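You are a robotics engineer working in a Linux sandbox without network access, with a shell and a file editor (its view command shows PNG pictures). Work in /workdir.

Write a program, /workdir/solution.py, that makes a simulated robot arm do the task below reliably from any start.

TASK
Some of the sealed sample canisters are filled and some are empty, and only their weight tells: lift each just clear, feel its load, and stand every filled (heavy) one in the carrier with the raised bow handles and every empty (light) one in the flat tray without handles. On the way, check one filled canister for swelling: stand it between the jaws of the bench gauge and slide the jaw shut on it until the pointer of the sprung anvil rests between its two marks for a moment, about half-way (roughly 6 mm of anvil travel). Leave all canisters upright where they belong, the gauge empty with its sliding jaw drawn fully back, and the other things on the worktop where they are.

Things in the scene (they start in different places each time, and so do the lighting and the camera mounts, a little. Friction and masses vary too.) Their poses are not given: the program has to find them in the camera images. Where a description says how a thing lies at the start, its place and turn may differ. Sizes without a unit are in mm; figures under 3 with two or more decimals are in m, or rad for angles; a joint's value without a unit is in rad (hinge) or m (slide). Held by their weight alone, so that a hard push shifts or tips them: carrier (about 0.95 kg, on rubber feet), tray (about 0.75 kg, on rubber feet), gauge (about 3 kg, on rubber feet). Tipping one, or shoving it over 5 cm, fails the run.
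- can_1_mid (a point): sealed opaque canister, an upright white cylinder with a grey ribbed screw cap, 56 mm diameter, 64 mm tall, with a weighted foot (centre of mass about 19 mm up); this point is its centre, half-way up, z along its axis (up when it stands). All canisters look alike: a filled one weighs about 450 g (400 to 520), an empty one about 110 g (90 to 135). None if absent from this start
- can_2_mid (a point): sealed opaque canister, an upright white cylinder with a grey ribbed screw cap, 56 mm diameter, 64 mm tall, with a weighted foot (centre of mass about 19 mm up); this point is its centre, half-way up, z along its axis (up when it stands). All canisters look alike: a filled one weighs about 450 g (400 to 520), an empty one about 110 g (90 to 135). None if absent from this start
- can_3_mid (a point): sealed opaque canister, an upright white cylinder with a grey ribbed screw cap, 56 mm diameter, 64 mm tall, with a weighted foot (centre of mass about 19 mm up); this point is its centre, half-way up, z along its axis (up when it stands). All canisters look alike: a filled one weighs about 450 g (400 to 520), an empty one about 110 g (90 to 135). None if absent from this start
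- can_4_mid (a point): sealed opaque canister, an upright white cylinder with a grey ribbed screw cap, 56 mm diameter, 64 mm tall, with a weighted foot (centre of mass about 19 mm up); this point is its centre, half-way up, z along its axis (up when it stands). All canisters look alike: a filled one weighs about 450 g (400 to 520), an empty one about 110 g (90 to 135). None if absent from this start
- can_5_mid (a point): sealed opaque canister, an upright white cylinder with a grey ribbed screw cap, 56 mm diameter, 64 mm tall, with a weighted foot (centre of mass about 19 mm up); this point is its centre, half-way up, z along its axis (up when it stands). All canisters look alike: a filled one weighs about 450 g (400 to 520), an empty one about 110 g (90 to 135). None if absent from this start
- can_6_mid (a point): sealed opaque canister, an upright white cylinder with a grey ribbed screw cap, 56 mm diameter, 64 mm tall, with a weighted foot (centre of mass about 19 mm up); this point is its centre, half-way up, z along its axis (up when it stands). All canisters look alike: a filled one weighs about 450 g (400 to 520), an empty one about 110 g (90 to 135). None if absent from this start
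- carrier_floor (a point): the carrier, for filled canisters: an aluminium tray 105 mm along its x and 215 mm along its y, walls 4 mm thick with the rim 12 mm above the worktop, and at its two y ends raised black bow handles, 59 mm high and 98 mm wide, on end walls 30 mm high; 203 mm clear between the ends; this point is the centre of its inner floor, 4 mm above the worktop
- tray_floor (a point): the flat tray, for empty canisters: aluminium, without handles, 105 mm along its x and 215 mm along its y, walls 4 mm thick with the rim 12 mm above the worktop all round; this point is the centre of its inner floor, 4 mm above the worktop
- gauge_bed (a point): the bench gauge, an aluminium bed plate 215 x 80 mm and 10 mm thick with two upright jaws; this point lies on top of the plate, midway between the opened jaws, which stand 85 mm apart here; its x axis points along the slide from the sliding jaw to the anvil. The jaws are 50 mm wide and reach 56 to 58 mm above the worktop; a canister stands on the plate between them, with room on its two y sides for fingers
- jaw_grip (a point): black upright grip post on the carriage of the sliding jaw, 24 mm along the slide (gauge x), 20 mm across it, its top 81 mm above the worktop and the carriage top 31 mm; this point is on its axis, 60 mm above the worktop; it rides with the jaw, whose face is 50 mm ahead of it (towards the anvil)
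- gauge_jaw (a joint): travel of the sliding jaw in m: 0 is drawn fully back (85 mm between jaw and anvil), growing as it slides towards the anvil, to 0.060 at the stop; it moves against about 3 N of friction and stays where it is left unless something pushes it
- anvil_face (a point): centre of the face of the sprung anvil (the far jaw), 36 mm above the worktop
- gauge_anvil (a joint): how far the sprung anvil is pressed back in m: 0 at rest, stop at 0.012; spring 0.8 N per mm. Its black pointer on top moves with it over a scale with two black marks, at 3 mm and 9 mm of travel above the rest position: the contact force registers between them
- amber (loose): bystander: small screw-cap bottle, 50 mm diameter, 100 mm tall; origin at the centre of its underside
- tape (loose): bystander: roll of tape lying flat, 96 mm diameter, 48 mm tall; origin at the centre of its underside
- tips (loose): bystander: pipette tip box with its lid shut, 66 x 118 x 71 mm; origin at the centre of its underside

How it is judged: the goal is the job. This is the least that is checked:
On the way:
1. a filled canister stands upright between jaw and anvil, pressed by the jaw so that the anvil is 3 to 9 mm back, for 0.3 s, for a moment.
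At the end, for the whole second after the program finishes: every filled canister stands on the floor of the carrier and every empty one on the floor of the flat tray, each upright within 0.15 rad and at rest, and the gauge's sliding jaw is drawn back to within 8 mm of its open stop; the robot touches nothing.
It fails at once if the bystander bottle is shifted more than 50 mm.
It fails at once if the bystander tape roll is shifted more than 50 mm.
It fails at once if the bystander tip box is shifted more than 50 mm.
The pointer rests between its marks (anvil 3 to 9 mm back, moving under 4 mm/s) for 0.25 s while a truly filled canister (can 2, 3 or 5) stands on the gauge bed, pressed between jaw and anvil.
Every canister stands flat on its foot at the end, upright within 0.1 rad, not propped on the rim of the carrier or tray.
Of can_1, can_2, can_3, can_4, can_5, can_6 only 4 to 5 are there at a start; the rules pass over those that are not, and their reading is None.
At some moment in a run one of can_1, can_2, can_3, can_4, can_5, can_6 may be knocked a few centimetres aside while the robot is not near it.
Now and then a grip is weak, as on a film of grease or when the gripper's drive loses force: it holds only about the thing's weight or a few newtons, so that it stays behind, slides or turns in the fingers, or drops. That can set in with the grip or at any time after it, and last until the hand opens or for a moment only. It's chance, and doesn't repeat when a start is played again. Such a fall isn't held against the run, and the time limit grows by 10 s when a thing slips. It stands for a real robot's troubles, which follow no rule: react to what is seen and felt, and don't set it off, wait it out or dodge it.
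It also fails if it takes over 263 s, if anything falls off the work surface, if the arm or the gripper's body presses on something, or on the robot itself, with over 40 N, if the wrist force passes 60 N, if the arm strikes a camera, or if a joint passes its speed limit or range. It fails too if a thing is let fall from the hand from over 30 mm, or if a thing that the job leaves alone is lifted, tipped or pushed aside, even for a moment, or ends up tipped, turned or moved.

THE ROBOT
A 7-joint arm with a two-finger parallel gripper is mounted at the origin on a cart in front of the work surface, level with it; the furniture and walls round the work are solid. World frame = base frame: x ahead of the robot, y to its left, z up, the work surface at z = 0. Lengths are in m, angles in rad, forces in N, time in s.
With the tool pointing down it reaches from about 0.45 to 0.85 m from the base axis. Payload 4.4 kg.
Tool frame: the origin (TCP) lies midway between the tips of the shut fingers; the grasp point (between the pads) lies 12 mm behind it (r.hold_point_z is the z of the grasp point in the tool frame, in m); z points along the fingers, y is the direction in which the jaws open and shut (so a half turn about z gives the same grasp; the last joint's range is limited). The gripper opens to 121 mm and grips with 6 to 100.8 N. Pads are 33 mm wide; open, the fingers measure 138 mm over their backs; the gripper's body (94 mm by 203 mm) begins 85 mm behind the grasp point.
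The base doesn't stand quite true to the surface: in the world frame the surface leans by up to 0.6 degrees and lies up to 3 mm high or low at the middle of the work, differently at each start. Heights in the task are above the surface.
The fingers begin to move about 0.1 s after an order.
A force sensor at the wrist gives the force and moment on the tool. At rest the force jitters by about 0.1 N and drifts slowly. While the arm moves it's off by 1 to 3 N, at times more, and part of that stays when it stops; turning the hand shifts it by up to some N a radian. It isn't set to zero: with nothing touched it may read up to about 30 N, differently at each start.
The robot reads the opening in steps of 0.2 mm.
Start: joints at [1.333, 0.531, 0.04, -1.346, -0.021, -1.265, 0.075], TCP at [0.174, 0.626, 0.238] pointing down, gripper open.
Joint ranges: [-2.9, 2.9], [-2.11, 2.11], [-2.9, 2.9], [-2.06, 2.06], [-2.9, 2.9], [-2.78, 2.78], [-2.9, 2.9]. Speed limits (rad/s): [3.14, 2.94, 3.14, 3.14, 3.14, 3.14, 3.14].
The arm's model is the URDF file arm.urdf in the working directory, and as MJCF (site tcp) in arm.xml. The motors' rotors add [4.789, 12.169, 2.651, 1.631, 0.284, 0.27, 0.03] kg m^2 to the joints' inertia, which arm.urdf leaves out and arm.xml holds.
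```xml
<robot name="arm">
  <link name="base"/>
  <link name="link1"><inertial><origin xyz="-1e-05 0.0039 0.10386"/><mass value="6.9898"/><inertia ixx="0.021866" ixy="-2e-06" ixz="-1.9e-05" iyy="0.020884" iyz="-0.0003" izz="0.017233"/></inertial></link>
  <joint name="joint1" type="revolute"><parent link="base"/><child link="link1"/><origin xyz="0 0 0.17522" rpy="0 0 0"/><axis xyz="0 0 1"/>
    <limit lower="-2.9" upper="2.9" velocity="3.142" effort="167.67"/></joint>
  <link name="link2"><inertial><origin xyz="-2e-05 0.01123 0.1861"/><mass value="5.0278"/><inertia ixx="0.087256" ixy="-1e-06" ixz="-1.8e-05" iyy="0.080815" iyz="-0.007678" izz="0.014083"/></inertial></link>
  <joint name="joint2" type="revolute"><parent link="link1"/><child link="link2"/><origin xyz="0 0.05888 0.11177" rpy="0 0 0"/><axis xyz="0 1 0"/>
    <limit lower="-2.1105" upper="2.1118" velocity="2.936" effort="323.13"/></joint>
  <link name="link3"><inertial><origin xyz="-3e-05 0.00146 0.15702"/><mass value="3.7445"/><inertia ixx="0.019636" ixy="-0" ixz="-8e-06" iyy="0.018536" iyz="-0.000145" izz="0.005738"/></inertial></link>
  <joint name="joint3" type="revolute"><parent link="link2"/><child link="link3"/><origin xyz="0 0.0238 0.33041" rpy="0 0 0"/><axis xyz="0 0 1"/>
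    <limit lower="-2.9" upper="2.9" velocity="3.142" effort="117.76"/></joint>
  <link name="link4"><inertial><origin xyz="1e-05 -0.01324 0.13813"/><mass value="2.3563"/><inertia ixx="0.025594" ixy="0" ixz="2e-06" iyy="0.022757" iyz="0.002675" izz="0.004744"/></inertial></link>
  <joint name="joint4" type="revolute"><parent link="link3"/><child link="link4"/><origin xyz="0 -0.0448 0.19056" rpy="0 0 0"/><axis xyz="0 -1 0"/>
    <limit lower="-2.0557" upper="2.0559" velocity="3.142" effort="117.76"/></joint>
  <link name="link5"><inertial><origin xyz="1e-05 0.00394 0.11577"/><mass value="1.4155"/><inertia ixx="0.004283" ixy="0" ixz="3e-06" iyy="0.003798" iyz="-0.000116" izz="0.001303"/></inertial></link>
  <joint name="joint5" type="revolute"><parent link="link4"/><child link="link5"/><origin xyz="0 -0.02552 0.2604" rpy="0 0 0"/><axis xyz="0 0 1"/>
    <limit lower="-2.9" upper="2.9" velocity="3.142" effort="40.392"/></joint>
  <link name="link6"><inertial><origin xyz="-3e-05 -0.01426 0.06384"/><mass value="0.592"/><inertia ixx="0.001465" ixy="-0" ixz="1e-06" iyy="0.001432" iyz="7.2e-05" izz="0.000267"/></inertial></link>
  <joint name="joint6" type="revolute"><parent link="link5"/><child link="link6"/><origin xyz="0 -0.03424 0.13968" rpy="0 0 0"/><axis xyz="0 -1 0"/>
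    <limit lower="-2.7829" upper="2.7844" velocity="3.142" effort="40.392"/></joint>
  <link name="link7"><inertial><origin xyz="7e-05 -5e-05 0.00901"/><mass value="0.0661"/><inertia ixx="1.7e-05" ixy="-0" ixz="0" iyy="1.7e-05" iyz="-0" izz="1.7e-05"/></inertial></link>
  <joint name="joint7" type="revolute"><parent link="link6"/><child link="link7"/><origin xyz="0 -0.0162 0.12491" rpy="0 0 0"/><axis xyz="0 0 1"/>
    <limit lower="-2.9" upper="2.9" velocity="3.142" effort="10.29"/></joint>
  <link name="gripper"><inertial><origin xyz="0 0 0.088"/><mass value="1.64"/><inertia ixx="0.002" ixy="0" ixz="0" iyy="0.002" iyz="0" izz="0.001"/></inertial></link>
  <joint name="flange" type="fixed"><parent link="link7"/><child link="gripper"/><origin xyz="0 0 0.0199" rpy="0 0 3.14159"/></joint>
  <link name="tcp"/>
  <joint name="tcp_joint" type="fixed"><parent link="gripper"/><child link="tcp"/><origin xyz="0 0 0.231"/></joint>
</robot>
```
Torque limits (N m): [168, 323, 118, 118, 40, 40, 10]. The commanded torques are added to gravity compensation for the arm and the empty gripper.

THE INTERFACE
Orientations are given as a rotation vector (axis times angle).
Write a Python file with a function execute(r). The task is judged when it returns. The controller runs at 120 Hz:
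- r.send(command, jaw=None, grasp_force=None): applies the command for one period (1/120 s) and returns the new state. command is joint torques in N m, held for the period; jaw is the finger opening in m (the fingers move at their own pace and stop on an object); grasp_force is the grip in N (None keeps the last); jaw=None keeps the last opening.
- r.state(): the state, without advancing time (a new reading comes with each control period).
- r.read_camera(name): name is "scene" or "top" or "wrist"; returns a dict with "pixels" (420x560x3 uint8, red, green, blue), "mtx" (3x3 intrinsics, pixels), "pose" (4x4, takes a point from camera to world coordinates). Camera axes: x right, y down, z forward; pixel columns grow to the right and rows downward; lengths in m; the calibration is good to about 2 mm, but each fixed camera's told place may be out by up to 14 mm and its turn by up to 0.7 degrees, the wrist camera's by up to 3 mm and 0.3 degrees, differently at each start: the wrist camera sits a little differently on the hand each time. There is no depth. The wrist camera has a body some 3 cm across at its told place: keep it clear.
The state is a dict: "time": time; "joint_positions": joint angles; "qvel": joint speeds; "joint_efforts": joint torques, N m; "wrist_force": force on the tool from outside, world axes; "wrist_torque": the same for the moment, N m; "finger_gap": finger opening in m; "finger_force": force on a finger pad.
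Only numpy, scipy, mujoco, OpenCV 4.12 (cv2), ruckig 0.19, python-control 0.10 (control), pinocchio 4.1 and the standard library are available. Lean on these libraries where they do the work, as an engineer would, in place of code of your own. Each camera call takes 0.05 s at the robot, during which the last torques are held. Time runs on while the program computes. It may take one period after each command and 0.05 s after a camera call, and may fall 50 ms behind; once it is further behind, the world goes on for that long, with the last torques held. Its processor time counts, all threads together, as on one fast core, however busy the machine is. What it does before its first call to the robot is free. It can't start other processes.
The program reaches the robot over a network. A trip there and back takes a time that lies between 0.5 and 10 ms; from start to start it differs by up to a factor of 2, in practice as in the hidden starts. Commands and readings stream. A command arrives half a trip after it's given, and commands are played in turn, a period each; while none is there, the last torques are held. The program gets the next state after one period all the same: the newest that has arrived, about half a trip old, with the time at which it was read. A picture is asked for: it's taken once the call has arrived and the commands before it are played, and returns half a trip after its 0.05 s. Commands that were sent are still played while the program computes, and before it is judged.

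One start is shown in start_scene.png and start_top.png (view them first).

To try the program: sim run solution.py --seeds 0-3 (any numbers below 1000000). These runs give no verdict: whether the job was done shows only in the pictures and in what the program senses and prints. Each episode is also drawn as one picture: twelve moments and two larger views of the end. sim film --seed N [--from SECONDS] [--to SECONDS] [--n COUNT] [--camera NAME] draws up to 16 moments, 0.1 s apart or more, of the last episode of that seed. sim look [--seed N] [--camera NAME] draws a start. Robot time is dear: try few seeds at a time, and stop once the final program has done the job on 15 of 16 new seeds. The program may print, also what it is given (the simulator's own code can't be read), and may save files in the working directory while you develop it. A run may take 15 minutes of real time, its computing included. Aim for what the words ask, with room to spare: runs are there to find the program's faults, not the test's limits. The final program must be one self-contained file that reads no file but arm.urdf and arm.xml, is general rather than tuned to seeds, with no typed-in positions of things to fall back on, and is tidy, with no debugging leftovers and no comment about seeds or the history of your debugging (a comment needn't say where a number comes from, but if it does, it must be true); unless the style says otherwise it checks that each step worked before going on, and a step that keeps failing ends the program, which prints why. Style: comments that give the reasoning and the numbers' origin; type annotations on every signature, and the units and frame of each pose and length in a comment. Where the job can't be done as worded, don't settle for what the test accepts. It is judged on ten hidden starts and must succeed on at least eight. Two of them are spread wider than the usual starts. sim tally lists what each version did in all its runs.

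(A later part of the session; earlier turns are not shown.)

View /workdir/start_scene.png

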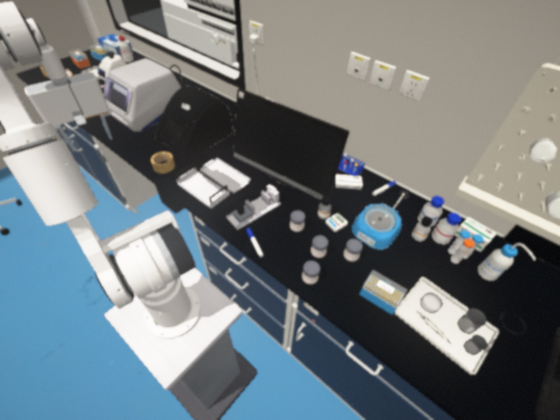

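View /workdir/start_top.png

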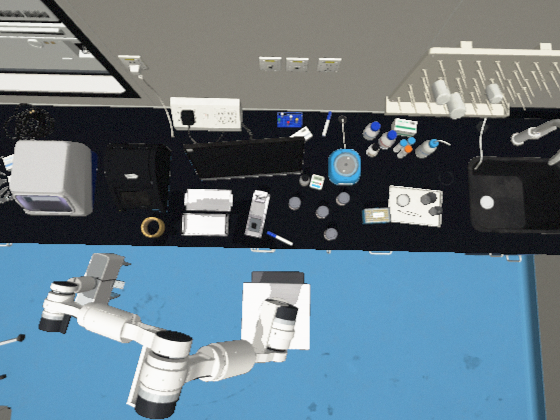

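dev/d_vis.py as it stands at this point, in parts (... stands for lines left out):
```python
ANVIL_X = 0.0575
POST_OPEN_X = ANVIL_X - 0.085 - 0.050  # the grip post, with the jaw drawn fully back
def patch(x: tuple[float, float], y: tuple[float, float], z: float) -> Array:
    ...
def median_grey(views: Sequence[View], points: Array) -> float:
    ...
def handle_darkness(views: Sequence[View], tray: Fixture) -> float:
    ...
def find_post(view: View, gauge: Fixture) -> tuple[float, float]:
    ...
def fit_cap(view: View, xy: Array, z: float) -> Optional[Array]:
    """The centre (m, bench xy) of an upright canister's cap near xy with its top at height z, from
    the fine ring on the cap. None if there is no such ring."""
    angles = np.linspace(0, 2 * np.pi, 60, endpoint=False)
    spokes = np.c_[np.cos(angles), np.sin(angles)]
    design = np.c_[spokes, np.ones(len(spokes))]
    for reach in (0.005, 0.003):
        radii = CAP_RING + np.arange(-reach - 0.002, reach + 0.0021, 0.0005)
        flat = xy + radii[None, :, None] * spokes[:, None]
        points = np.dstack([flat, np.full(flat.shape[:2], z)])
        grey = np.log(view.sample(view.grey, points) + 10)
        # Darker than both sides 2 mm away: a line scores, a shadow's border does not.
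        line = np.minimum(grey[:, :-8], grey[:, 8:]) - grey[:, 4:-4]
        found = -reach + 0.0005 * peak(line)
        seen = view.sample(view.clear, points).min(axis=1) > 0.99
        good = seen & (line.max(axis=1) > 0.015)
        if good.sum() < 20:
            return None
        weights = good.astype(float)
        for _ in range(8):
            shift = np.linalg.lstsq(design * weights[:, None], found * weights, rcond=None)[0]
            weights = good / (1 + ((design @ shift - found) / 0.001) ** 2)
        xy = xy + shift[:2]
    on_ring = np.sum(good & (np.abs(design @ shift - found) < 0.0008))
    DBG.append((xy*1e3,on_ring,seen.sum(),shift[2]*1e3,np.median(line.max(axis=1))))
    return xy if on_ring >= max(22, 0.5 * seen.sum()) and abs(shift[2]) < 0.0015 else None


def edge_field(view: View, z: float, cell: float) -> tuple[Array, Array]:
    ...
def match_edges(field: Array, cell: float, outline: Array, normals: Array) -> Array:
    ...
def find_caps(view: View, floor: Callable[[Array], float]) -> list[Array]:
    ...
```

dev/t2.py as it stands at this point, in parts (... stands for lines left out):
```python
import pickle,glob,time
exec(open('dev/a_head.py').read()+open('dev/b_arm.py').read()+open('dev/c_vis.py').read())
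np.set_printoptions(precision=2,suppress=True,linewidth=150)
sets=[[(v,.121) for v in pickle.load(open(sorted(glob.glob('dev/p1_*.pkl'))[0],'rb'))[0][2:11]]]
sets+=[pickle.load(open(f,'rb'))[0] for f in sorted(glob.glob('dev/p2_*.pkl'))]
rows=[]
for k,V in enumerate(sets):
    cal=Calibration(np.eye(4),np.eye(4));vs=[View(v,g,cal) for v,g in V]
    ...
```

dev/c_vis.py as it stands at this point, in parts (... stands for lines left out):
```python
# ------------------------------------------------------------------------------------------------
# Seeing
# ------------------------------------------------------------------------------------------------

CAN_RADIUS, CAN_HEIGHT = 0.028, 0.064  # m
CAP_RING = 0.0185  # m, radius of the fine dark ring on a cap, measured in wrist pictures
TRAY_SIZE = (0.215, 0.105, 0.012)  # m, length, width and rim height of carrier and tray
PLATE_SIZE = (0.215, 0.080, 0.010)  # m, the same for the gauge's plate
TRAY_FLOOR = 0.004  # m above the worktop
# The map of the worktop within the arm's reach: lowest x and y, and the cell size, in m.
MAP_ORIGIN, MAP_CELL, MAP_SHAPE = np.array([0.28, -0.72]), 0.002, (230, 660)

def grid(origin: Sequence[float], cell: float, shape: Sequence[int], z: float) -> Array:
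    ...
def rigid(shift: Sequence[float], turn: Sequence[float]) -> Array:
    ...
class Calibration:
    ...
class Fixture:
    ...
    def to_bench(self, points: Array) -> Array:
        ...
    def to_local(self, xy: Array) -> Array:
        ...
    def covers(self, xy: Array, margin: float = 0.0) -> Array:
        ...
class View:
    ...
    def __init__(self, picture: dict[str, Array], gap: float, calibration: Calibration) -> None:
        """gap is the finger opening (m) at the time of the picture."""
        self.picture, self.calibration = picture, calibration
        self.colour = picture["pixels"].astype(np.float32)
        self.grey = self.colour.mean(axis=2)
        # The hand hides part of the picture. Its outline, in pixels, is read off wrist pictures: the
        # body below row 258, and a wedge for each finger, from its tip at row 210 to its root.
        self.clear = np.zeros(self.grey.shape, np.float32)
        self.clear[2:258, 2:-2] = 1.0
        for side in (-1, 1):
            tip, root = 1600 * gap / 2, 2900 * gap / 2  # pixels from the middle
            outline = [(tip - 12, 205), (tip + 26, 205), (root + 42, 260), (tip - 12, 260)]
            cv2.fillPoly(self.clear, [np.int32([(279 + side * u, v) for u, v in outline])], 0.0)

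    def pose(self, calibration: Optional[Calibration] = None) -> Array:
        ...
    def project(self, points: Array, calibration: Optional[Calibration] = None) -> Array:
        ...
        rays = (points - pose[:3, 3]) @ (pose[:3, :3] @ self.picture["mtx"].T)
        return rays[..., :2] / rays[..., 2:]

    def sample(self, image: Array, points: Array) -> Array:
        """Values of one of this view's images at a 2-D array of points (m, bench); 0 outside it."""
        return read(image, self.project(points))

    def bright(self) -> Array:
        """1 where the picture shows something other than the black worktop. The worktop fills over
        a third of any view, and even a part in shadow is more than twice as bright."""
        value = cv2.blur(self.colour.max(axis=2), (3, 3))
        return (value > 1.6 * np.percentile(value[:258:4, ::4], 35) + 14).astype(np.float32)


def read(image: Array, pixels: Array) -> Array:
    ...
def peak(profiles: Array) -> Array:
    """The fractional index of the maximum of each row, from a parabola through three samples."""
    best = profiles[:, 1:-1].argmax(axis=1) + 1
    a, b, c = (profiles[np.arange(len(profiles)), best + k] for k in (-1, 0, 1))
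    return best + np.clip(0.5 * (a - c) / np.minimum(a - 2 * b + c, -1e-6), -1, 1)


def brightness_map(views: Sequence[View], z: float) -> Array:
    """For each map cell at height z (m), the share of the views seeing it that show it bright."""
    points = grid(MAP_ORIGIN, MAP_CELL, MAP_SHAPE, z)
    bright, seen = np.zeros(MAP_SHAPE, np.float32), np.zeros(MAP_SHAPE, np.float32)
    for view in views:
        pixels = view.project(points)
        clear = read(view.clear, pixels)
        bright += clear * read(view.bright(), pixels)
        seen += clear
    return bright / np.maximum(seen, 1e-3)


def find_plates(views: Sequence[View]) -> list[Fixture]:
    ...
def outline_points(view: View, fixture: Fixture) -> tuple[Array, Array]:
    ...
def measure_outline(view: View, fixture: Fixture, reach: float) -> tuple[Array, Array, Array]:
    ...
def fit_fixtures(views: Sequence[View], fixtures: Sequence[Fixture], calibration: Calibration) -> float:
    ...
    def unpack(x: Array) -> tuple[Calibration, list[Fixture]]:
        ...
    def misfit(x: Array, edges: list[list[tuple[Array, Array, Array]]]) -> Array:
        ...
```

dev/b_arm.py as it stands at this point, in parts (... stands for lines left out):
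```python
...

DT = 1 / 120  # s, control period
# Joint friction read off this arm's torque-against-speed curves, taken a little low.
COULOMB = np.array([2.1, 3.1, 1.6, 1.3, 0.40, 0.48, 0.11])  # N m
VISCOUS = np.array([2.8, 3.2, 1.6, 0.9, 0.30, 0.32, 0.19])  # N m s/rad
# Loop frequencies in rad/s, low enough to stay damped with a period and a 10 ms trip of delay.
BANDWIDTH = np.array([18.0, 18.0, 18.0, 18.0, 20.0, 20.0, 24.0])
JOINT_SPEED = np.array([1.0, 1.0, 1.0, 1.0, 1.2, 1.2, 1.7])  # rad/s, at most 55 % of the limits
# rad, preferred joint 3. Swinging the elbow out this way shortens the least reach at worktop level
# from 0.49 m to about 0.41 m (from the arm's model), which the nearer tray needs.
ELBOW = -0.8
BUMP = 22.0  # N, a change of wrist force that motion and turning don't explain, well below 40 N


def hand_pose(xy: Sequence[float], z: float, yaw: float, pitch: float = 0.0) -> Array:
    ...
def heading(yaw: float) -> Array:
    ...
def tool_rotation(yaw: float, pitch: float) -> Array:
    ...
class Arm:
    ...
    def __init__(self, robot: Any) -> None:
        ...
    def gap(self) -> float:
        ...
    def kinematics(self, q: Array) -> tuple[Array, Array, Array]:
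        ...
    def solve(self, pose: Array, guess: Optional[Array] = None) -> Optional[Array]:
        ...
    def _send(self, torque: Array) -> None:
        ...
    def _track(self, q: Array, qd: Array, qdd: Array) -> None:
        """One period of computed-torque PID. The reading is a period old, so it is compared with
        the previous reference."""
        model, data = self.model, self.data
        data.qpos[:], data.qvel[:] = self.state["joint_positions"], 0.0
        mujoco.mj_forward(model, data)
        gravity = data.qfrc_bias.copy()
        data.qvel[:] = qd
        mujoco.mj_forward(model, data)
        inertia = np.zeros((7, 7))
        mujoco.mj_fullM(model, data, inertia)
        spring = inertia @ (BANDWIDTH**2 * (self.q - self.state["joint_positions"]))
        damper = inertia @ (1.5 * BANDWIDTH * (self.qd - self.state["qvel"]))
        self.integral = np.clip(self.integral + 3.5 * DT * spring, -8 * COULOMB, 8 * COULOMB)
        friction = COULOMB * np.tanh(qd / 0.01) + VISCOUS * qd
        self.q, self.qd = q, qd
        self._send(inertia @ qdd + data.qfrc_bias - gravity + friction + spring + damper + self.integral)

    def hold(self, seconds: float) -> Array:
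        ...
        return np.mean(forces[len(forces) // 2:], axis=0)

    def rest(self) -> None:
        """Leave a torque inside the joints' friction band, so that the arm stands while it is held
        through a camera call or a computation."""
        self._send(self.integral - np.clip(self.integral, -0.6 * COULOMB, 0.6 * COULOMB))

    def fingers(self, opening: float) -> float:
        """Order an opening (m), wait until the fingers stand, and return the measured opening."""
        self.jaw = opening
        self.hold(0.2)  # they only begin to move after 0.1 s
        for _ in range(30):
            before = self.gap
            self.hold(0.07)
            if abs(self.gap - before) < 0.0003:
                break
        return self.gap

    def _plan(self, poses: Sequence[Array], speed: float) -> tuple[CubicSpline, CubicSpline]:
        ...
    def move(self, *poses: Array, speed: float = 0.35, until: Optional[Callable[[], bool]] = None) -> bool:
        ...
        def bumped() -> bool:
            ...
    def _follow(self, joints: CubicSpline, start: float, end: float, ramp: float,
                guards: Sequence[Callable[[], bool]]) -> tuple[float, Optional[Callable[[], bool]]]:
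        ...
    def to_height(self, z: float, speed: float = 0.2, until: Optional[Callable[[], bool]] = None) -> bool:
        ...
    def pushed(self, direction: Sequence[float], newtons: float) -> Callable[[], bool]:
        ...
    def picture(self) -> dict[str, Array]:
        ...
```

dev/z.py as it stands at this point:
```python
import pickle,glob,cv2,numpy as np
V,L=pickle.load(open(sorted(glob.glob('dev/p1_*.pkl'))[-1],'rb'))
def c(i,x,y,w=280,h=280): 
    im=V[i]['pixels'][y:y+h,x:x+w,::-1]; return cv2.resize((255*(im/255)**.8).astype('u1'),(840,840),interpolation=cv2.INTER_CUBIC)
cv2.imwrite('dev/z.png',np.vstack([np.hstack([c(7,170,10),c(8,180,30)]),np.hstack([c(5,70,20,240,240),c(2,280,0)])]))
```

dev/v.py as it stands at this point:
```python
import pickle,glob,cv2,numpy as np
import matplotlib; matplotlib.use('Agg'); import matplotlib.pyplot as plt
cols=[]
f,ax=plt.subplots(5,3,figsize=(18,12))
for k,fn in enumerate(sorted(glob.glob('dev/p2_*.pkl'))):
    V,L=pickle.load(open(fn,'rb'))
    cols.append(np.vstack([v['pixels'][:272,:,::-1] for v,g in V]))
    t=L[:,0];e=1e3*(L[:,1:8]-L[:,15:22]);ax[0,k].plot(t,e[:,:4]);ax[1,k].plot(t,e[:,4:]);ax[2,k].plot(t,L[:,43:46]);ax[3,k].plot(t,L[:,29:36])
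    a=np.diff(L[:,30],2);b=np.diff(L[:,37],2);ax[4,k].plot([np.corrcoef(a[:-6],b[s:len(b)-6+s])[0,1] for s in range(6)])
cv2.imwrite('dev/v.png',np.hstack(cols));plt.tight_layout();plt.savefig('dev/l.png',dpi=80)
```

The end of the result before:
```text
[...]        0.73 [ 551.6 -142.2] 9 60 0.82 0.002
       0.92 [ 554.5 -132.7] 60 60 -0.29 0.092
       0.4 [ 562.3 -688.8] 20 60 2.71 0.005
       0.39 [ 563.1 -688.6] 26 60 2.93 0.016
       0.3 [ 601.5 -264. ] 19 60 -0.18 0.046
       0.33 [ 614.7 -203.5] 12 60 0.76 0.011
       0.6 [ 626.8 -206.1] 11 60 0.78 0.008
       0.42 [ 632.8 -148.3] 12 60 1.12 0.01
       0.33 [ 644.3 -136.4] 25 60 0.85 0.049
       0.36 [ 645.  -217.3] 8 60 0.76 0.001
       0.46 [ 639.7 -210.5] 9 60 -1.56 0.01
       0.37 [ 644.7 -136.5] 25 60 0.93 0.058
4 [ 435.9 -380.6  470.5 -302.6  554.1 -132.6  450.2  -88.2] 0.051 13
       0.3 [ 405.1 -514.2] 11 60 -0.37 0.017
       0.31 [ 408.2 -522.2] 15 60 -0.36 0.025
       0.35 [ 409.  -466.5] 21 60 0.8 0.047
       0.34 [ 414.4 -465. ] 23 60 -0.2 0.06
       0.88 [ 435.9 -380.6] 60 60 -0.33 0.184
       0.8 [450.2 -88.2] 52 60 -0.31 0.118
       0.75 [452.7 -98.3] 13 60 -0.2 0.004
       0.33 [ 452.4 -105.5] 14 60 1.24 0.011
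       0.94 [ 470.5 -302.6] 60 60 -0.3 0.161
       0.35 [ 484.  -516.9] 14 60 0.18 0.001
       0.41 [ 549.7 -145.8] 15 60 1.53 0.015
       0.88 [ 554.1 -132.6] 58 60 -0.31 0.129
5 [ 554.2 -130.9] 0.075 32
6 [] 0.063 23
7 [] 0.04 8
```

```bash
cd /workdir; python - <<'E'
import re
s=open('dev/d_vis.py').read()
s=re.sub(r' *DBG.append.*\n','',s)
s=s.replace("""    return xy if on_ring >= max(22, 0.5 * seen.sum()) and abs(shift[2]) < 0.0015 else None
""","""    if on_ring < max(24, 0.55 * seen.sum()) or abs(shift[2]) > 0.001:
        return None
    # A cap is bright all over, which the round, black-capped bottle is not.
    disc = np.dstack([xy + np.linspace(0, 0.024, 9)[None, :, None] * spokes[seen, None], np.full((seen.sum(), 9), z)])
    return xy if view.sample(view.bright, disc).mean() > 0.95 else None
""")
s+='''def read_pointer(view: View, gauge: Fixture) -> Optional[float]:
    return None


'''
open('dev/d_vis.py','w').write(s)
s=open('dev/c_vis.py').read()
s=s.replace("CAP_RING = 0.0185","CAP_RING = 0.0182")
a=s.index("\n    def bright(self)");b=s.index("\n\ndef read(")
s=s[:a]+s[b:]
s=s.replace("""        # The hand hides""","""        # 1 where there is something other than the black worktop, which fills over a third of any
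        # view. Even a part in shadow is more than twice as bright as the worktop.
        value = cv2.blur(self.colour.max(axis=2), (3, 3))
        self.bright = (value > 1.6 * np.percentile(value[:258:4, ::4], 35) + 14).astype(np.float32)
        # The hand hides""")
s=s.replace("view.bright()","view.bright")
s=s.replace('''def brightness_map(views: Sequence[View], z: float) -> Array:
    """For each map cell at height z (m), the share of the views seeing it that show it bright."""
''','''def brightness_map(views: Sequence[View], z: float, ignore: Sequence[Array] = ()) -> Array:
    """For each map cell at height z (m), the share of the views seeing it that show it bright.
    ignore holds convex things, each as points (m, bench), that count as hiding what is behind them."""
''').replace("""        clear = read(view.clear, pixels)
""","""        mask = view.clear.copy()
        for thing in ignore:
            cv2.fillConvexPoly(mask, cv2.convexHull(np.int32(np.round(view.project(thing)))), 0.0)
        clear = read(mask, pixels)
""")
open('dev/c_vis.py','w').write(s)
s=open('dev/b_arm.py').read()
s=s.replace("np.clip(self.integral + 3.5 * DT * spring, -8 * COULOMB, 8 * COULOMB)","np.clip(self.integral + 3.5 * DT * spring, -INTEGRAL_LIMIT, INTEGRAL_LIMIT)")
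s=s.replace("JOINT_SPEED =","INTEGRAL_LIMIT = np.array([12.0, 14.0, 10.0, 10.0, 5.0, 5.0, 1.5])  # N m, for pushes of about 15 N\nJOINT_SPEED =")
s=s.replace('''    def fingers(''','''    def set_load(self, weight: float) -> None:
        """Feed a weight (N) forward from now on, taking it over from the integrator."""
        self.integral -= (weight - self.load) * self.kinematics(self.q)[2][2]
        self.load = weight

    def measured_tcp(self) -> Array:
        """Where the TCP is (m, bench) according to the joint readings."""
        return self.bench[:3, :3].T @ (self.kinematics(self.state["joint_positions"])[0] - self.bench[:3, 3])

    def fingers(''')
open('dev/b_arm.py','w').write(s)
E
cat > dev/e_job.py <<'E'
# ------------------------------------------------------------------------------------------------
# The job
# ------------------------------------------------------------------------------------------------

# TCP heights in m. A canister gripped GRIP_Z above its foot has the pads above its centre of mass, so
# it hangs upright, and the fingertips above the trays' rims. At TRAVEL_Z its foot clears the 100 mm
# bottle. From SURVEY_Z the camera sees the worktop from its front edge to the furniture at the back.
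GRIP_Z, TRAVEL_Z, SURVEY_Z = 0.024, 0.135, 0.32
POST_Z = 0.056  # m, leaves 25 mm of the post between the pads
CAN_OPENING = 0.074  # m, 9 mm to spare on each side of a canister
POST_OPENING = 0.040  # m, 8 mm to each side of the post; the front finger stays clear of the jaw
FILLED_WEIGHT = 2.6  # N, midway between the heaviest empty (1.3 N) and the lightest filled (3.9 N)
ANVIL_TRAVEL = 0.006  # m, midway between the marks
# Three places along a tray, in m from its centre: about 9 mm between canisters and to the ends.
SLOTS = (0.065, 0.0, -0.065)
BACK_LINE = 0.645  # m, bench x behind which the monitor rises to the height of the gripper's body
NEAREST = 0.42  # m from the base axis, the least reach at which the joints have room to spare
TIME_LIMIT = 263.0  # s


@dataclass(eq=False)
class Can:
    """What is known of a canister."""

    xy: Array  # m, bench
    filled: Optional[bool] = None  # known only while it stands where the robot set it down


def box_gap(local: Array, x: tuple[float, float], half_width: float) -> Array:
    """Distance (m) of places in some frame from a box that spans x and +-half_width in that frame."""
    return np.hypot(np.maximum(np.maximum(x[0] - local[..., 0], local[..., 0] - x[1]), 0.0),
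                    np.maximum(np.abs(local[..., 1]) - half_width, 0.0))


class Job:
    """What the robot knows of the worktop, and the steps of the task."""

    carrier: Fixture
    tray: Fixture
    gauge: Fixture
    clutter: Array  # m, for each map cell the distance to the nearest bystander

    def __init__(self, robot: Any) -> None:
        self.arm = Arm(robot)
        self.calibration = Calibration(np.eye(4), np.eye(4))
        self.cans: list[Can] = []  # all but the one in the hand
        self.count = 4  # canisters in all: the least there can be, or the most seen at once
        self.travel = 0.0  # m, of the gauge's jaw
        self.gauged = False

    def say(self, message: str) -> None:
        """Print a line of the run's log."""
        print(f"{self.arm.state['time']:6.1f} s  {message}")

    # ---- Knowing where things are ----

    def look(self) -> View:
        """A wrist picture from where the hand is."""
        return View(self.arm.picture(), self.arm.gap, self.calibration)

    def sweep(self) -> list[View]:
        """Four overlapping views that cover the worktop within reach, from the nearer end."""
        self.arm.jaw = 0.0  # shut fingers hide the least
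        views = []
        for y in np.linspace(0.28, -0.41, 4)[::1 if self.arm.pose[1] > -0.06 else -1]:
            self.arm.move(hand_pose((0.445, y), SURVEY_Z, 0.0))
            views.append(self.look())
        return views

    def floor(self, xy: Array) -> float:
        """The height (m) of what a canister at xy (m, bench) stands on."""
        if self.gauge.covers(xy):
            return PLATE_SIZE[2]
        return TRAY_FLOOR if self.carrier.covers(xy) or self.tray.covers(xy) else 0.0

    def set_up(self) -> None:
        """Find the fixtures, calibrate on them, and find the canisters and the bystanders."""
        sweep = self.sweep()
        *trays, self.gauge = find_plates(sweep)
        # Views with the hand a quarter turn round separate the camera's offset from the fixtures' places.
        views = [*sweep, self.view_gauge()]
        between = (trays[0].centre + trays[1].centre) / 2
        self.arm.move(hand_pose(between - [0.0, 0.05], 0.2, np.pi / 2))
        views.append(self.look())
        misfit = fit_fixtures(views, [*trays, self.gauge], self.calibration)
        if misfit > 0.8:
            raise StepFailed(f"the fixtures' outlines fit badly ({misfit:.1f} pixels)")
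        self.arm.bench = self.calibration.bench
        darkness = [handle_darkness(sweep, tray) for tray in trays]
        if not abs(darkness[0] - darkness[1]) > 0.25:
            raise StepFailed("the carrier cannot be told from the tray")
        self.tray, self.carrier = (trays[i] for i in np.argsort(darkness))
        turned = Fixture(self.gauge.centre, self.gauge.yaw - np.copysign(np.pi, self.gauge.yaw), PLATE_SIZE)
        self.gauge = min(self.gauge, turned, key=lambda gauge: find_post(views[4], gauge)[1])
        self.read_jaw(views[4])
        self.take_stock(sweep)
        self.say(f"{len(self.cans)} canisters; the jaw stands at {1000 * self.travel:.0f} mm")

    def note(self, caps: Sequence[Array]) -> list[Can]:
        """Enter the canisters seen at caps (m, bench xy), and return them. One that is not within
        10 mm of a known place counts as new, so whatever was knocked or dropped is weighed again; it
        replaces an unseen one nearby."""
        seen, new = [], []
        for xy in caps:
            known = [can for can in self.cans if np.linalg.norm(can.xy - xy) < 0.010]
            if known:
                known[0].xy = xy
                seen.append(known[0])
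            else:
                new.append(Can(xy))
        for can in new:
            unseen = [old for old in self.cans if old not in seen and np.linalg.norm(old.xy - can.xy) < 0.07]
            if unseen:
                self.cans.remove(min(unseen, key=lambda old: np.linalg.norm(old.xy - can.xy)))
        self.cans += new
        return seen + new

    def observe(self) -> list[Can]:
        """Look from where the hand is, and return the canisters seen."""
        return self.note(find_caps(self.look(), self.floor))

    def take_stock(self, views: Sequence[View]) -> None:
        """Rebuild the list of canisters and the map of bystanders from a sweep."""
        sightings = [(np.linalg.norm(xy - view.pose()[:2, 3]), xy)
                     for view in views for xy in find_caps(view, self.floor)]
        caps: list[Array] = []
        for _, xy in sorted(sightings, key=lambda sighting: sighting[0]):  # the steepest view first
            if all(np.linalg.norm(xy - other) > 0.04 for other in caps):
                caps.append(xy)
        self.cans = self.note(caps)
        self.count = min(5, max(self.count, len(self.cans)))

        rim = 0.031 * heading(np.linspace(0, 2 * np.pi, 24)).T
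        cans = [np.array([(*xy, z) for xy in can.xy + rim for z in (0.0, 0.07)]) for can in self.cans]
        busy = np.maximum(*(brightness_map(views, z, cans) for z in (0.02, 0.06))) > 0.55
        places = grid(MAP_ORIGIN, MAP_CELL, MAP_SHAPE, 0.0)[..., :2]
        for fixture in (self.carrier, self.tray, self.gauge):
            busy &= ~fixture.covers(places, 0.02)
        busy &= places[..., 0] > 0.355  # nearer than that, the floor shows past the worktop's edge
        # Opening drops specks; closing fills the hole that the bottle's black cap leaves.
        busy = cv2.morphologyEx(busy.astype(np.uint8), cv2.MORPH_OPEN, np.ones((3, 3)))
        busy = cv2.morphologyEx(busy, cv2.MORPH_CLOSE, cv2.getStructuringElement(cv2.MORPH_ELLIPSE, (17, 17)))
        self.clutter = MAP_CELL * cv2.distanceTransform(1 - busy, cv2.DIST_L2, 5)

    def view_gauge(self) -> View:
        """A view from above the gauge, with its length across the picture."""
        yaw = (self.gauge.yaw + np.pi / 2) % np.pi
        self.arm.move(hand_pose(self.gauge.centre - 0.06 * heading(yaw), 0.15, yaw))
        return self.look()

    def read_jaw(self, view: View) -> None:
        """Take the jaw's travel from a view of the gauge."""
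        self.travel, level = find_post(view, self.gauge)
        if level > 0.5:
            raise StepFailed("the jaw's grip post is not to be seen")

    # ---- Choosing ----

    def bystander_gap(self, xy: Array) -> Array:
        """Distance (m) of places (m, bench) from the nearest bystander."""
        cells = np.clip(np.int32(np.round((xy - MAP_ORIGIN) / MAP_CELL)), 0, np.array(MAP_SHAPE) - 1)
        return self.clutter[cells[..., 0], cells[..., 1]]

    def clearance(self, xy: Array, but: Optional[Can] = None) -> Array:
        """Distance (m) of places (m, bench) from all that stands as high as the fingertips: bystanders,
        the canisters but one, the gauge's carriage and anvil, and the carrier's ends."""
        post = POST_OPEN_X + self.travel
        on_gauge = self.gauge.to_local(xy)
        gaps = [self.bystander_gap(xy),
                box_gap(on_gauge, (post - 0.02, post + 0.05), 0.025),
                box_gap(on_gauge, (ANVIL_X, 0.108), 0.028),
                box_gap(np.abs(self.carrier.to_local(xy)), (0.099, 0.108), 0.053)]
        gaps += [np.linalg.norm(xy - can.xy, axis=-1) - CAN_RADIUS for can in self.cans if can is not but]
        return np.min(gaps, axis=0)

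    def grasp_yaw(self, can: Can) -> float:
        """The heading (rad) that leaves the fingers most room round an upright canister, keeps the
        gripper's body off the monitor and, other things equal, needs least turning."""
        fingers = np.array([(x, side * y) for side in (-1, 1) for x in np.linspace(-0.0165, 0.0165, 5)
                            for y in (CAN_RADIUS + 0.002, CAN_OPENING / 2 + 0.011)])
        body = np.array([(x, y) for x in (-0.047, 0.047) for y in (-0.102, 0.102)])
        usual = self.gauge.yaw if self.gauge.covers(can.xy) else np.pi / 2 if self.floor(can.xy) else 0.6

        def merit(yaw: float) -> float:
            hand = Fixture(can.xy, yaw, TRAY_SIZE)
            room = min(self.clearance(hand.to_bench(fingers), can).min(), 0.022)
            overhang = max(hand.to_bench(body)[:, 0].max() - BACK_LINE, 0.0)
            return room - 0.3 * overhang - 0.003 * abs(yaw - usual)

        for yaw in sorted(usual + np.radians(np.arange(-130, 60, 5)), key=merit, reverse=True):
            if all(self.arm.solve(hand_pose(can.xy, z, yaw)) is not None for z in (GRIP_Z, TRAVEL_Z)):
                return float(yaw)
        raise StepFailed(f"the canister at {np.round(can.xy, 3)} is out of reach")

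    def free_slot(self, tray: Fixture) -> Array:
        """A free place (m, bench xy) in a tray. The far end is filled first, so that no canister is
        carried over another; across the tray the place yields to the monitor and to the arm's reach."""
        for along in SLOTS:
            places = tray.to_bench(np.c_[np.full(13, along), np.linspace(-0.012, 0.012, 13)])
            strain = (np.maximum(places[:, 0] + 0.105 - BACK_LINE + 0.02, 0.0)
                      + np.maximum(NEAREST - np.linalg.norm(places, axis=1), 0.0)
                      + 0.1 * np.abs(np.linspace(-0.012, 0.012, 13)))
            xy = places[strain.argmin()]
            if all(np.linalg.norm(xy - can.xy) > 2 * CAN_RADIUS + 0.004 for can in self.cans):
                return xy
        raise StepFailed("there is no free place in the tray")

    def open_ground(self) -> Array:
        """Places (m, bench xy) on the bare worktop, well within reach, where a canister can be stood."""
        places = grid((0.42, -0.5), 0.01, (17, 96), 0.0)[..., :2].reshape(-1, 2)
        good = (self.clearance(places) > 0.055) & (np.linalg.norm(places, axis=1) > NEAREST + 0.03)
        for fixture in (self.carrier, self.tray, self.gauge):
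            good &= ~fixture.covers(places, 0.05)
        if not good.any():
            raise StepFailed("there is no free place on the worktop")
        return places[good]

    def route(self, goal: Array, yaw: float) -> list[Array]:
        """Hand poses from here to goal (m, bench xy) at travel height. The canister clears everything
        at that height, but one that slips should land on something flat, and not on a bystander."""
        start = self.arm.pose[:2]
        if np.linalg.norm(goal - start) < 0.15:
            return [hand_pose(goal, TRAVEL_Z, yaw)]
        shares = np.linspace(0, 1, 4)
        aside = np.linspace(-0.1, 0.1, 9)
        nodes = np.array([start + np.outer(shares, goal - start) + np.outer([0, a, b, 0], [1, 0])
                          for a in aside for b in aside])
        paths = CubicSpline(shares, nodes, axis=1, bc_type="natural")(np.linspace(0, 1, 40))
        middles = (paths[:, 1:] + paths[:, :-1]) / 2
        x = middles[..., 0]
        hazard = (np.clip(1 - self.clearance(middles) / 0.06, 0, 1) * 3
                  + np.clip(1 - self.bystander_gap(middles) / 0.07, 0, 1) * 10
                  + np.maximum(0.43 - x, 0) * 100 + np.maximum(x - 0.56, 0) * 200)  # front edge, monitor
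        best = nodes[np.sum((1 + hazard) * np.linalg.norm(np.diff(paths, axis=1), axis=2), axis=1).argmin()]
        yaws = self.arm.pose[3] + shares * (yaw - self.arm.pose[3])
        return [hand_pose(xy, TRAVEL_Z, turn) for xy, turn in zip(best[1:], yaws[1:])]

    # ---- Handling canisters ----

    def dropped(self) -> bool:
        """Whether the fingers have shut past the thickness of a canister."""
        return self.arm.gap < 2 * CAN_RADIUS - 0.008

    def lower_open_hand(self, z: float) -> None:
        """Bring the open fingers down to z (m), stopping if they meet anything."""
        if self.arm.to_height(z, 0.1, self.arm.pushed([0, 0, 1], 8.0)):
            raise StepFailed("the fingers met something on the way down")

    def take(self, can: Can) -> Optional[bool]:
        """Grip an upright canister, weigh it and raise it to travel height. Returns whether it is
        filled, or None, with the hand empty, if it has moved since it was last seen."""
        arm = self.arm
        yaw = self.grasp_yaw(can)
        arm.jaw = CAN_OPENING
        arm.move(hand_pose(can.xy, TRAVEL_Z, yaw))
        before = list(self.cans)
        if can not in self.observe():
            if can in self.cans:
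                raise StepFailed("a canister is no longer where it was")
            self.say("the canister has moved")
            return None
        if self.cans != before:  # a neighbour has moved, so the fingers may need another heading
            return None
        arm.move(hand_pose(can.xy, TRAVEL_Z - 0.02, yaw), speed=0.15)
        z = self.floor(can.xy) + GRIP_Z
        self.lower_open_hand(z)
        weight = self.grip_and_weigh(can, z)
        self.say(f"{'filled' if weight > FILLED_WEIGHT else 'empty'} canister, {weight:.1f} N")
        return weight > FILLED_WEIGHT

    def grip_and_weigh(self, can: Can, z: float) -> float:
        """Shut the fingers on a canister at TCP height z (m), and return its weight (N). It is felt
        just clear of the ground, and again at travel height, because one that slides in a weak grip
        may still have been standing the first time."""
        arm = self.arm
        tare = arm.hold(0.4)[2]  # the sensor's zero wanders, so it is taken anew, at rest
        if abs(arm.fingers(0.0) - 2 * CAN_RADIUS) > 0.006:
            raise StepFailed(f"the fingers shut to {1000 * arm.gap:.0f} mm, which is no canister")
        self.cans.remove(can)
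        arm.to_height(z + 0.012, 0.05)
        first = tare - arm.hold(0.5)[2]
        arm.set_load(float(np.clip(first, 0.0, 5.5)))
        arm.to_height(TRAVEL_Z, 0.15, self.dropped)
        second = tare - arm.hold(0.4)[2]
        if self.dropped():
            raise StepFailed("the canister slipped out as it was lifted")
        weight = (first + second) / 2
        if abs(first - second) > 1.3 or abs(weight - FILLED_WEIGHT) < 0.5:
            raise StepFailed(f"the load is unclear: {first:.1f} N, then {second:.1f} N")
        return float(weight)

    def carry(self, goal: Array, yaw: float) -> None:
        """Carry the canister in the hand to above goal (m, bench xy)."""
        if self.arm.move(*self.route(goal, yaw), speed=0.25, until=self.dropped):
            raise StepFailed("the canister slipped out on the way")

    def touch_down(self, z: float) -> None:
        """Lower the canister until it stands, which is due at TCP height z (m). It may have slid down
        in the fingers by up to 40 mm, so that stretch is covered slowly."""
        arm = self.arm
        arm.hold(0.1)
        hard, light = arm.pushed([0, 0, 1], 8.0), arm.pushed([0, 0, 1], arm.load + 2.5)
        if arm.to_height(z + 0.042, 0.12, lambda: hard() or self.dropped()):
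            raise StepFailed("the canister slipped out or met something on the way down")
        if arm.to_height(z - 0.005, 0.03, lambda: light() or self.dropped()):
            arm.to_height(arm.measured_tcp()[2], 0.03)  # stop pressing
        arm.set_load(0.0)

    def set_down(self, xy: Array, filled: Optional[bool]) -> None:
        """Stand the canister on the ground below the hand at xy (m, bench), and see that it stands."""
        self.touch_down(self.floor(xy) + GRIP_Z)
        self.arm.fingers(CAN_OPENING)
        self.arm.to_height(TRAVEL_Z)
        can = Can(xy, filled)
        self.cans.append(can)
        if can not in self.observe() and can in self.cans:
            raise StepFailed("the canister is not seen standing where it was set down")

    def put_in_tray(self, filled: bool) -> None:
        """Stand the canister in the hand in the carrier or in the flat tray."""
        tray = self.carrier if filled else self.tray
        xy = self.free_slot(tray)
        self.carry(xy, tray.yaw)  # this heading puts the fingers at the tray's open sides
        neighbours = [can for can in self.cans if tray.covers(can.xy)]
        if neighbours and not set(neighbours) <= set(self.observe()):
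            # One of them may have been knocked into the place that the held canister hides.
            self.carry(xy - 0.065 * heading(tray.yaw), tray.yaw)
            self.observe()
            xy = self.free_slot(tray)
            self.carry(xy, tray.yaw)
        self.set_down(xy, filled)

    def belongs(self, can: Can) -> bool:
        """Whether a weighed canister stands on the floor of its tray, clear of the 4 mm walls."""
        tray = self.carrier if can.filled else self.tray
        return can.filled is not None and bool(tray.covers(can.xy, -0.004 - CAN_RADIUS - 0.001))

    # ---- The gauge ----

    def at_post(self, travel: float, z: float) -> Array:
        """The hand pose at height z (m) on the post's axis when the jaw has travelled so far (m).
        The fingers go before and behind the post, so that pushing and pulling need no friction, and
        the camera, looking from the side, has the pointer in view."""
        return hand_pose(self.gauge.to_bench([POST_OPEN_X + travel, 0.0]), z, self.gauge.yaw + np.pi / 2)

    def grip_post(self) -> None:
        """Take hold of the jaw's grip post."""
        self.arm.jaw = POST_OPENING
        travel = max(self.travel, 0.001)  # so that centring the post never drives it into its stop
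        self.arm.move(self.at_post(travel, TRAVEL_Z))
        self.lower_open_hand(POST_Z)
        if abs(self.arm.fingers(0.0) - 0.024) > 0.004:
            raise StepFailed(f"the fingers shut to {1000 * self.arm.gap:.0f} mm, which is not the post")

    def slide_jaw(self, travel: float, speed: float) -> bool:
        """Slide the held jaw to travel (m) at speed (m/s). Returns True if it is stopped short by more
        than the 12 N or so of its friction, a canister's friction and the spring together."""
        direction = np.copysign(1.0, self.travel - travel) * np.r_[heading(self.gauge.yaw), 0.0]
        blocked = self.arm.move(self.at_post(travel, POST_Z), speed=speed, until=self.arm.pushed(direction, 17.0))
        self.travel = float(self.gauge.to_local(self.arm.pose[:2])[0] - POST_OPEN_X)
        return blocked

    def draw_jaw_back(self) -> None:
        """Draw the held jaw back to its stop, let go, and see that it is there."""
        self.slide_jaw(0.0, 0.04)
        self.arm.hold(0.3)
        self.arm.fingers(POST_OPENING)
        self.arm.to_height(TRAVEL_Z)
        view = self.view_gauge()
        self.note(find_caps(view, self.floor))
        self.read_jaw(view)
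        self.say(f"jaw drawn back to {1000 * self.travel:.1f} mm")

    def press(self) -> None:
        """Shut the jaw on the canister in the gauge until the pointer rests between its marks."""
        self.grip_post()
        travel = 0.085 - 2 * CAN_RADIUS + ANVIL_TRAVEL
        self.slide_jaw(travel, 0.02)
        self.arm.hold(1.0)
        reading = read_pointer(self.look(), self.gauge)
        self.arm.hold(0.5)
        self.gauged = True
        self.draw_jaw_back()

    # ---- The whole ----

    def step(self) -> bool:
        """Do the next thing that needs doing. Returns False if nothing is known to."""
        on_gauge = [can for can in self.cans if self.gauge.covers(can.xy)]
        waiting = [can for can in self.cans if not self.belongs(can)]
        if not waiting and not self.gauged:
            waiting = [can for can in self.cans if can.filled]
        if self.travel > 0.004:
            self.grip_post()
            self.draw_jaw_back()
        elif not self.gauged and len(on_gauge) == 1 and on_gauge[0].filled:
            self.press()
        elif waiting:
            # First what is in the way, in the gauge or a tray; then from the trays' side outwards,
            # which clears the path for the rest.
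            filled = self.take(max(waiting, key=lambda can: (self.floor(can.xy), can.xy[1])))
            if filled and not self.gauged:
                bed = self.gauge.to_bench([ANVIL_X - CAN_RADIUS - 0.012, 0.0])
                self.carry(bed, self.gauge.yaw)
                self.set_down(bed, True)
            elif filled is not None:
                self.put_in_tray(filled)
        else:
            return False
        return True

    def free_hand(self) -> None:
        """After a failed step: stand a canister that is still held on the worktop, and rise clear."""
        arm = self.arm
        if arm.jaw == 0.0 and abs(arm.gap - 2 * CAN_RADIUS) < 0.006:
            arm.to_height(TRAVEL_Z, 0.15)
            places = self.open_ground()
            xy = places[np.linalg.norm(places - arm.pose[:2], axis=1).argmin()]
            self.carry(xy, arm.pose[3])
            self.touch_down(GRIP_Z)
        arm.set_load(0.0)
        if arm.jaw == 0.0 and arm.gap > 0.015:
            arm.fingers(arm.gap + 0.016)
        arm.to_height(max(arm.pose[2], TRAVEL_Z), 0.15)

    def review(self) -> None:
        """Look over the whole worktop again."""
        views = self.sweep()
        self.take_stock(views)
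        self.read_jaw(min(views, key=lambda view: abs(view.pose()[1, 3] - self.gauge.centre[1])))

    def run(self) -> None:
        """Work until a fresh look over the worktop finds nothing left to do."""
        self.set_up()
        failures, troubled = 0, False
        while self.arm.state["time"] < TIME_LIMIT:
            try:
                if troubled:
                    self.free_hand()
                    self.review()
                    troubled = False
                if self.step():
                    continue
                self.review()
                if self.step():
                    continue
                if len(self.cans) < self.count:
                    raise StepFailed(f"only {len(self.cans)} of {self.count} canisters are to be seen")
                if not self.gauged:
                    raise StepFailed("there is no filled canister to check")
                return
            except StepFailed as failure:
                self.say(str(failure))
                failures, troubled = failures + 1, True
                if failures > 7:
                    raise StepFailed("too many steps have failed") from failure
        raise StepFailed("time is up")


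def execute(r: Any) -> None:
    """Do the task with the robot r."""
    job = Job(r)
    try:
        job.run()
        filled = sum(bool(can.filled) for can in job.cans)
        job.say(f"done: {filled} filled in the carrier, {len(job.cans) - filled} empty in the tray")
    except StepFailed as failure:
        job.say(f"giving up: {failure}")
    job.arm.hold(0.2)
    job.arm.rest()
E
cat > dev/wrap.py <<'E'


import pickle as _p, time as _t
_execute = execute
def execute(r):
    L, V, J = [], [], []
    init = Job.__init__
    def i2(self, robot): init(self, robot); J.append(self)
    Job.__init__ = i2
    class W:
        def state(s): return r.state()
        def send(s, t, **k):
            x = r.send(t, **k); a = J[0].arm
            L.append((x['time'], a.q, x['joint_positions'], x['wrist_force'], x['wrist_torque'], x['finger_gap'], x['finger_force'], a.jaw)); return x
        def read_camera(s, n):
            c = r.read_camera(n); V.append((c, J[0].arm.gap, J[0].arm.state['time'])); return c
    try: _execute(W())
    finally:
        j = J[0]; name = 'dev/log/%d.pkl' % (_t.time_ns() // 1000 % 10**11)
        F = [(f.centre, f.yaw, f.size) for f in (getattr(j, n, None) for n in ('carrier', 'tray', 'gauge')) if f]
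        _p.dump(dict(V=V, L=np.array([np.hstack(l) for l in L]), F=F, cal=(j.calibration.mount, j.calibration.bench)), open(name, 'wb')); print(name)
E
mkdir -p dev/log; cat > dev/mk.sh <<'E'
cd /workdir; cat dev/a_head.py dev/b_arm.py dev/c_vis.py dev/d_vis.py dev/e_job.py > solution.py; cat solution.py dev/wrap.py > dev/logged.py
E
sh dev/mk.sh
cat > dev/t4.py <<'E'
import pickle,glob,time,sys
sys.path.insert(0,'.');from solution import *
np.set_printoptions(precision=3,suppress=True,linewidth=150)
sets=[[(v,.121) for v in pickle.load(open(sorted(glob.glob('dev/p1_*.pkl'))[0],'rb'))[0][2:11]]]
sets+=[pickle.load(open(f,'rb'))[0] for f in sorted(glob.glob('dev/p2_*.pkl'))]
class R:
    def state(s): return dict(joint_positions=np.array([1.333, 0.531, 0.04, -1.346, -0.021, -1.265, 0.075]),finger_gap=.12,wrist_force=np.zeros(3),qvel=np.zeros(7))
out=[]
for k,V in enumerate(sets):
    j=Job(R());cal=j.calibration;vs=[View(v,g,cal) for v,g in V];sw=vs[:3 if k==0 else 4]
    F=find_plates(sw);fit_fixtures(vs,F,cal);j.carrier,j.tray,j.gauge=F
    t=time.time();j.take_stock(sw);print(time.time()-t,len(j.cans),[len(find_caps(v,j.floor)) for v in vs])
    P=grid(MAP_ORIGIN,MAP_CELL,MAP_SHAPE,0)[...,:2]
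    im=np.dstack([np.clip(j.clearance(P)*4000,0,200)]*3).astype('u1');im[j.clutter==0]=(0,0,160)
    px=lambda p:np.int32((p-MAP_ORIGIN)/MAP_CELL)[...,::-1]
    for c in sorted(j.cans,key=lambda c:-c.xy[1]):
        t=time.time();y=j.grasp_yaw(c);cv2.line(im,px(c.xy+.046*heading(y+1.57)),px(c.xy-.046*heading(y+1.57)),(0,255,0),2)
        j.cans.remove(c);j.arm.pose=hand_pose(c.xy,.135,y);g=j.free_slot(F[k%2]);r=j.route(g,1.57)
        cv2.polylines(im,[px(np.array([c.xy]+[p[:2] for p in r]))],False,(255,100,0));print(c.xy,y,g,time.time()-t)
    out.append(cv2.resize(im[::-1,::-1],None,fx=2,fy=2))
cv2.imwrite('dev/z.png',np.vstack(out))
E
python dev/t4.py
```

View /workdir/dev/z.png

```text
0.3221108913421631 4 [0, 2, 4, 3, 2, 0, 0, 0, 0]
[ 0.46 -0.17] 0.6 [0.505 0.288] 0.021758317947387695
[ 0.536 -0.275] 0.6 [0.505 0.288] 0.01755380630493164
[ 0.372 -0.334] 0.425467074800567 [0.505 0.288] 0.017561912536621094
[ 0.523 -0.472] 1.5599310885968811 [0.505 0.288] 0.015648365020751953
0.5020554065704346 4 [0, 3, 4, 3, 3, 3, 0, 0]
[ 0.498 -0.204] 0.1636676870014176 [0.52  0.323] 0.010096311569213867
[ 0.402 -0.252] 0.6 [0.52  0.323] 0.009552478790283203
[ 0.571 -0.262] 0.2509341496011341 [0.52  0.323] 0.008858680725097656
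[ 0.366 -0.385] 0.6 [0.52  0.323] 0.009262800216674805
0.38359761238098145 5 [1, 4, 4, 4, 4, 1, 0, 0]
[ 0.489 -0.048] 0.6 [0.529 0.396] 0.012290716171264648
[ 0.378 -0.191] 0.6 [0.529 0.396] 0.012918233871459961
[ 0.485 -0.2  ] 0.8617993877991494 [0.529 0.396] 0.011138916015625
[ 0.507 -0.295] 0.774532925199433 [0.529 0.396] 0.010797262191772461
[ 0.501 -0.384] 0.6 [0.529 0.396] 0.011512517929077148
0.3170459270477295 5 [0, 4, 5, 5, 4, 1, 0, 0]
[ 0.45  -0.088] 0.6 [0.417 0.335] 0.01452326774597168
[ 0.554 -0.132] 0.1636676870014176 [0.417 0.335] 0.011838912963867188
[ 0.384 -0.296] 0.6 [0.417 0.335] 0.014879703521728516
[ 0.471 -0.303] 0.6 [0.417 0.335] 0.011635303497314453
[ 0.436 -0.381] 0.6872664625997165 [0.417 0.335] 0.009209394454956055
```

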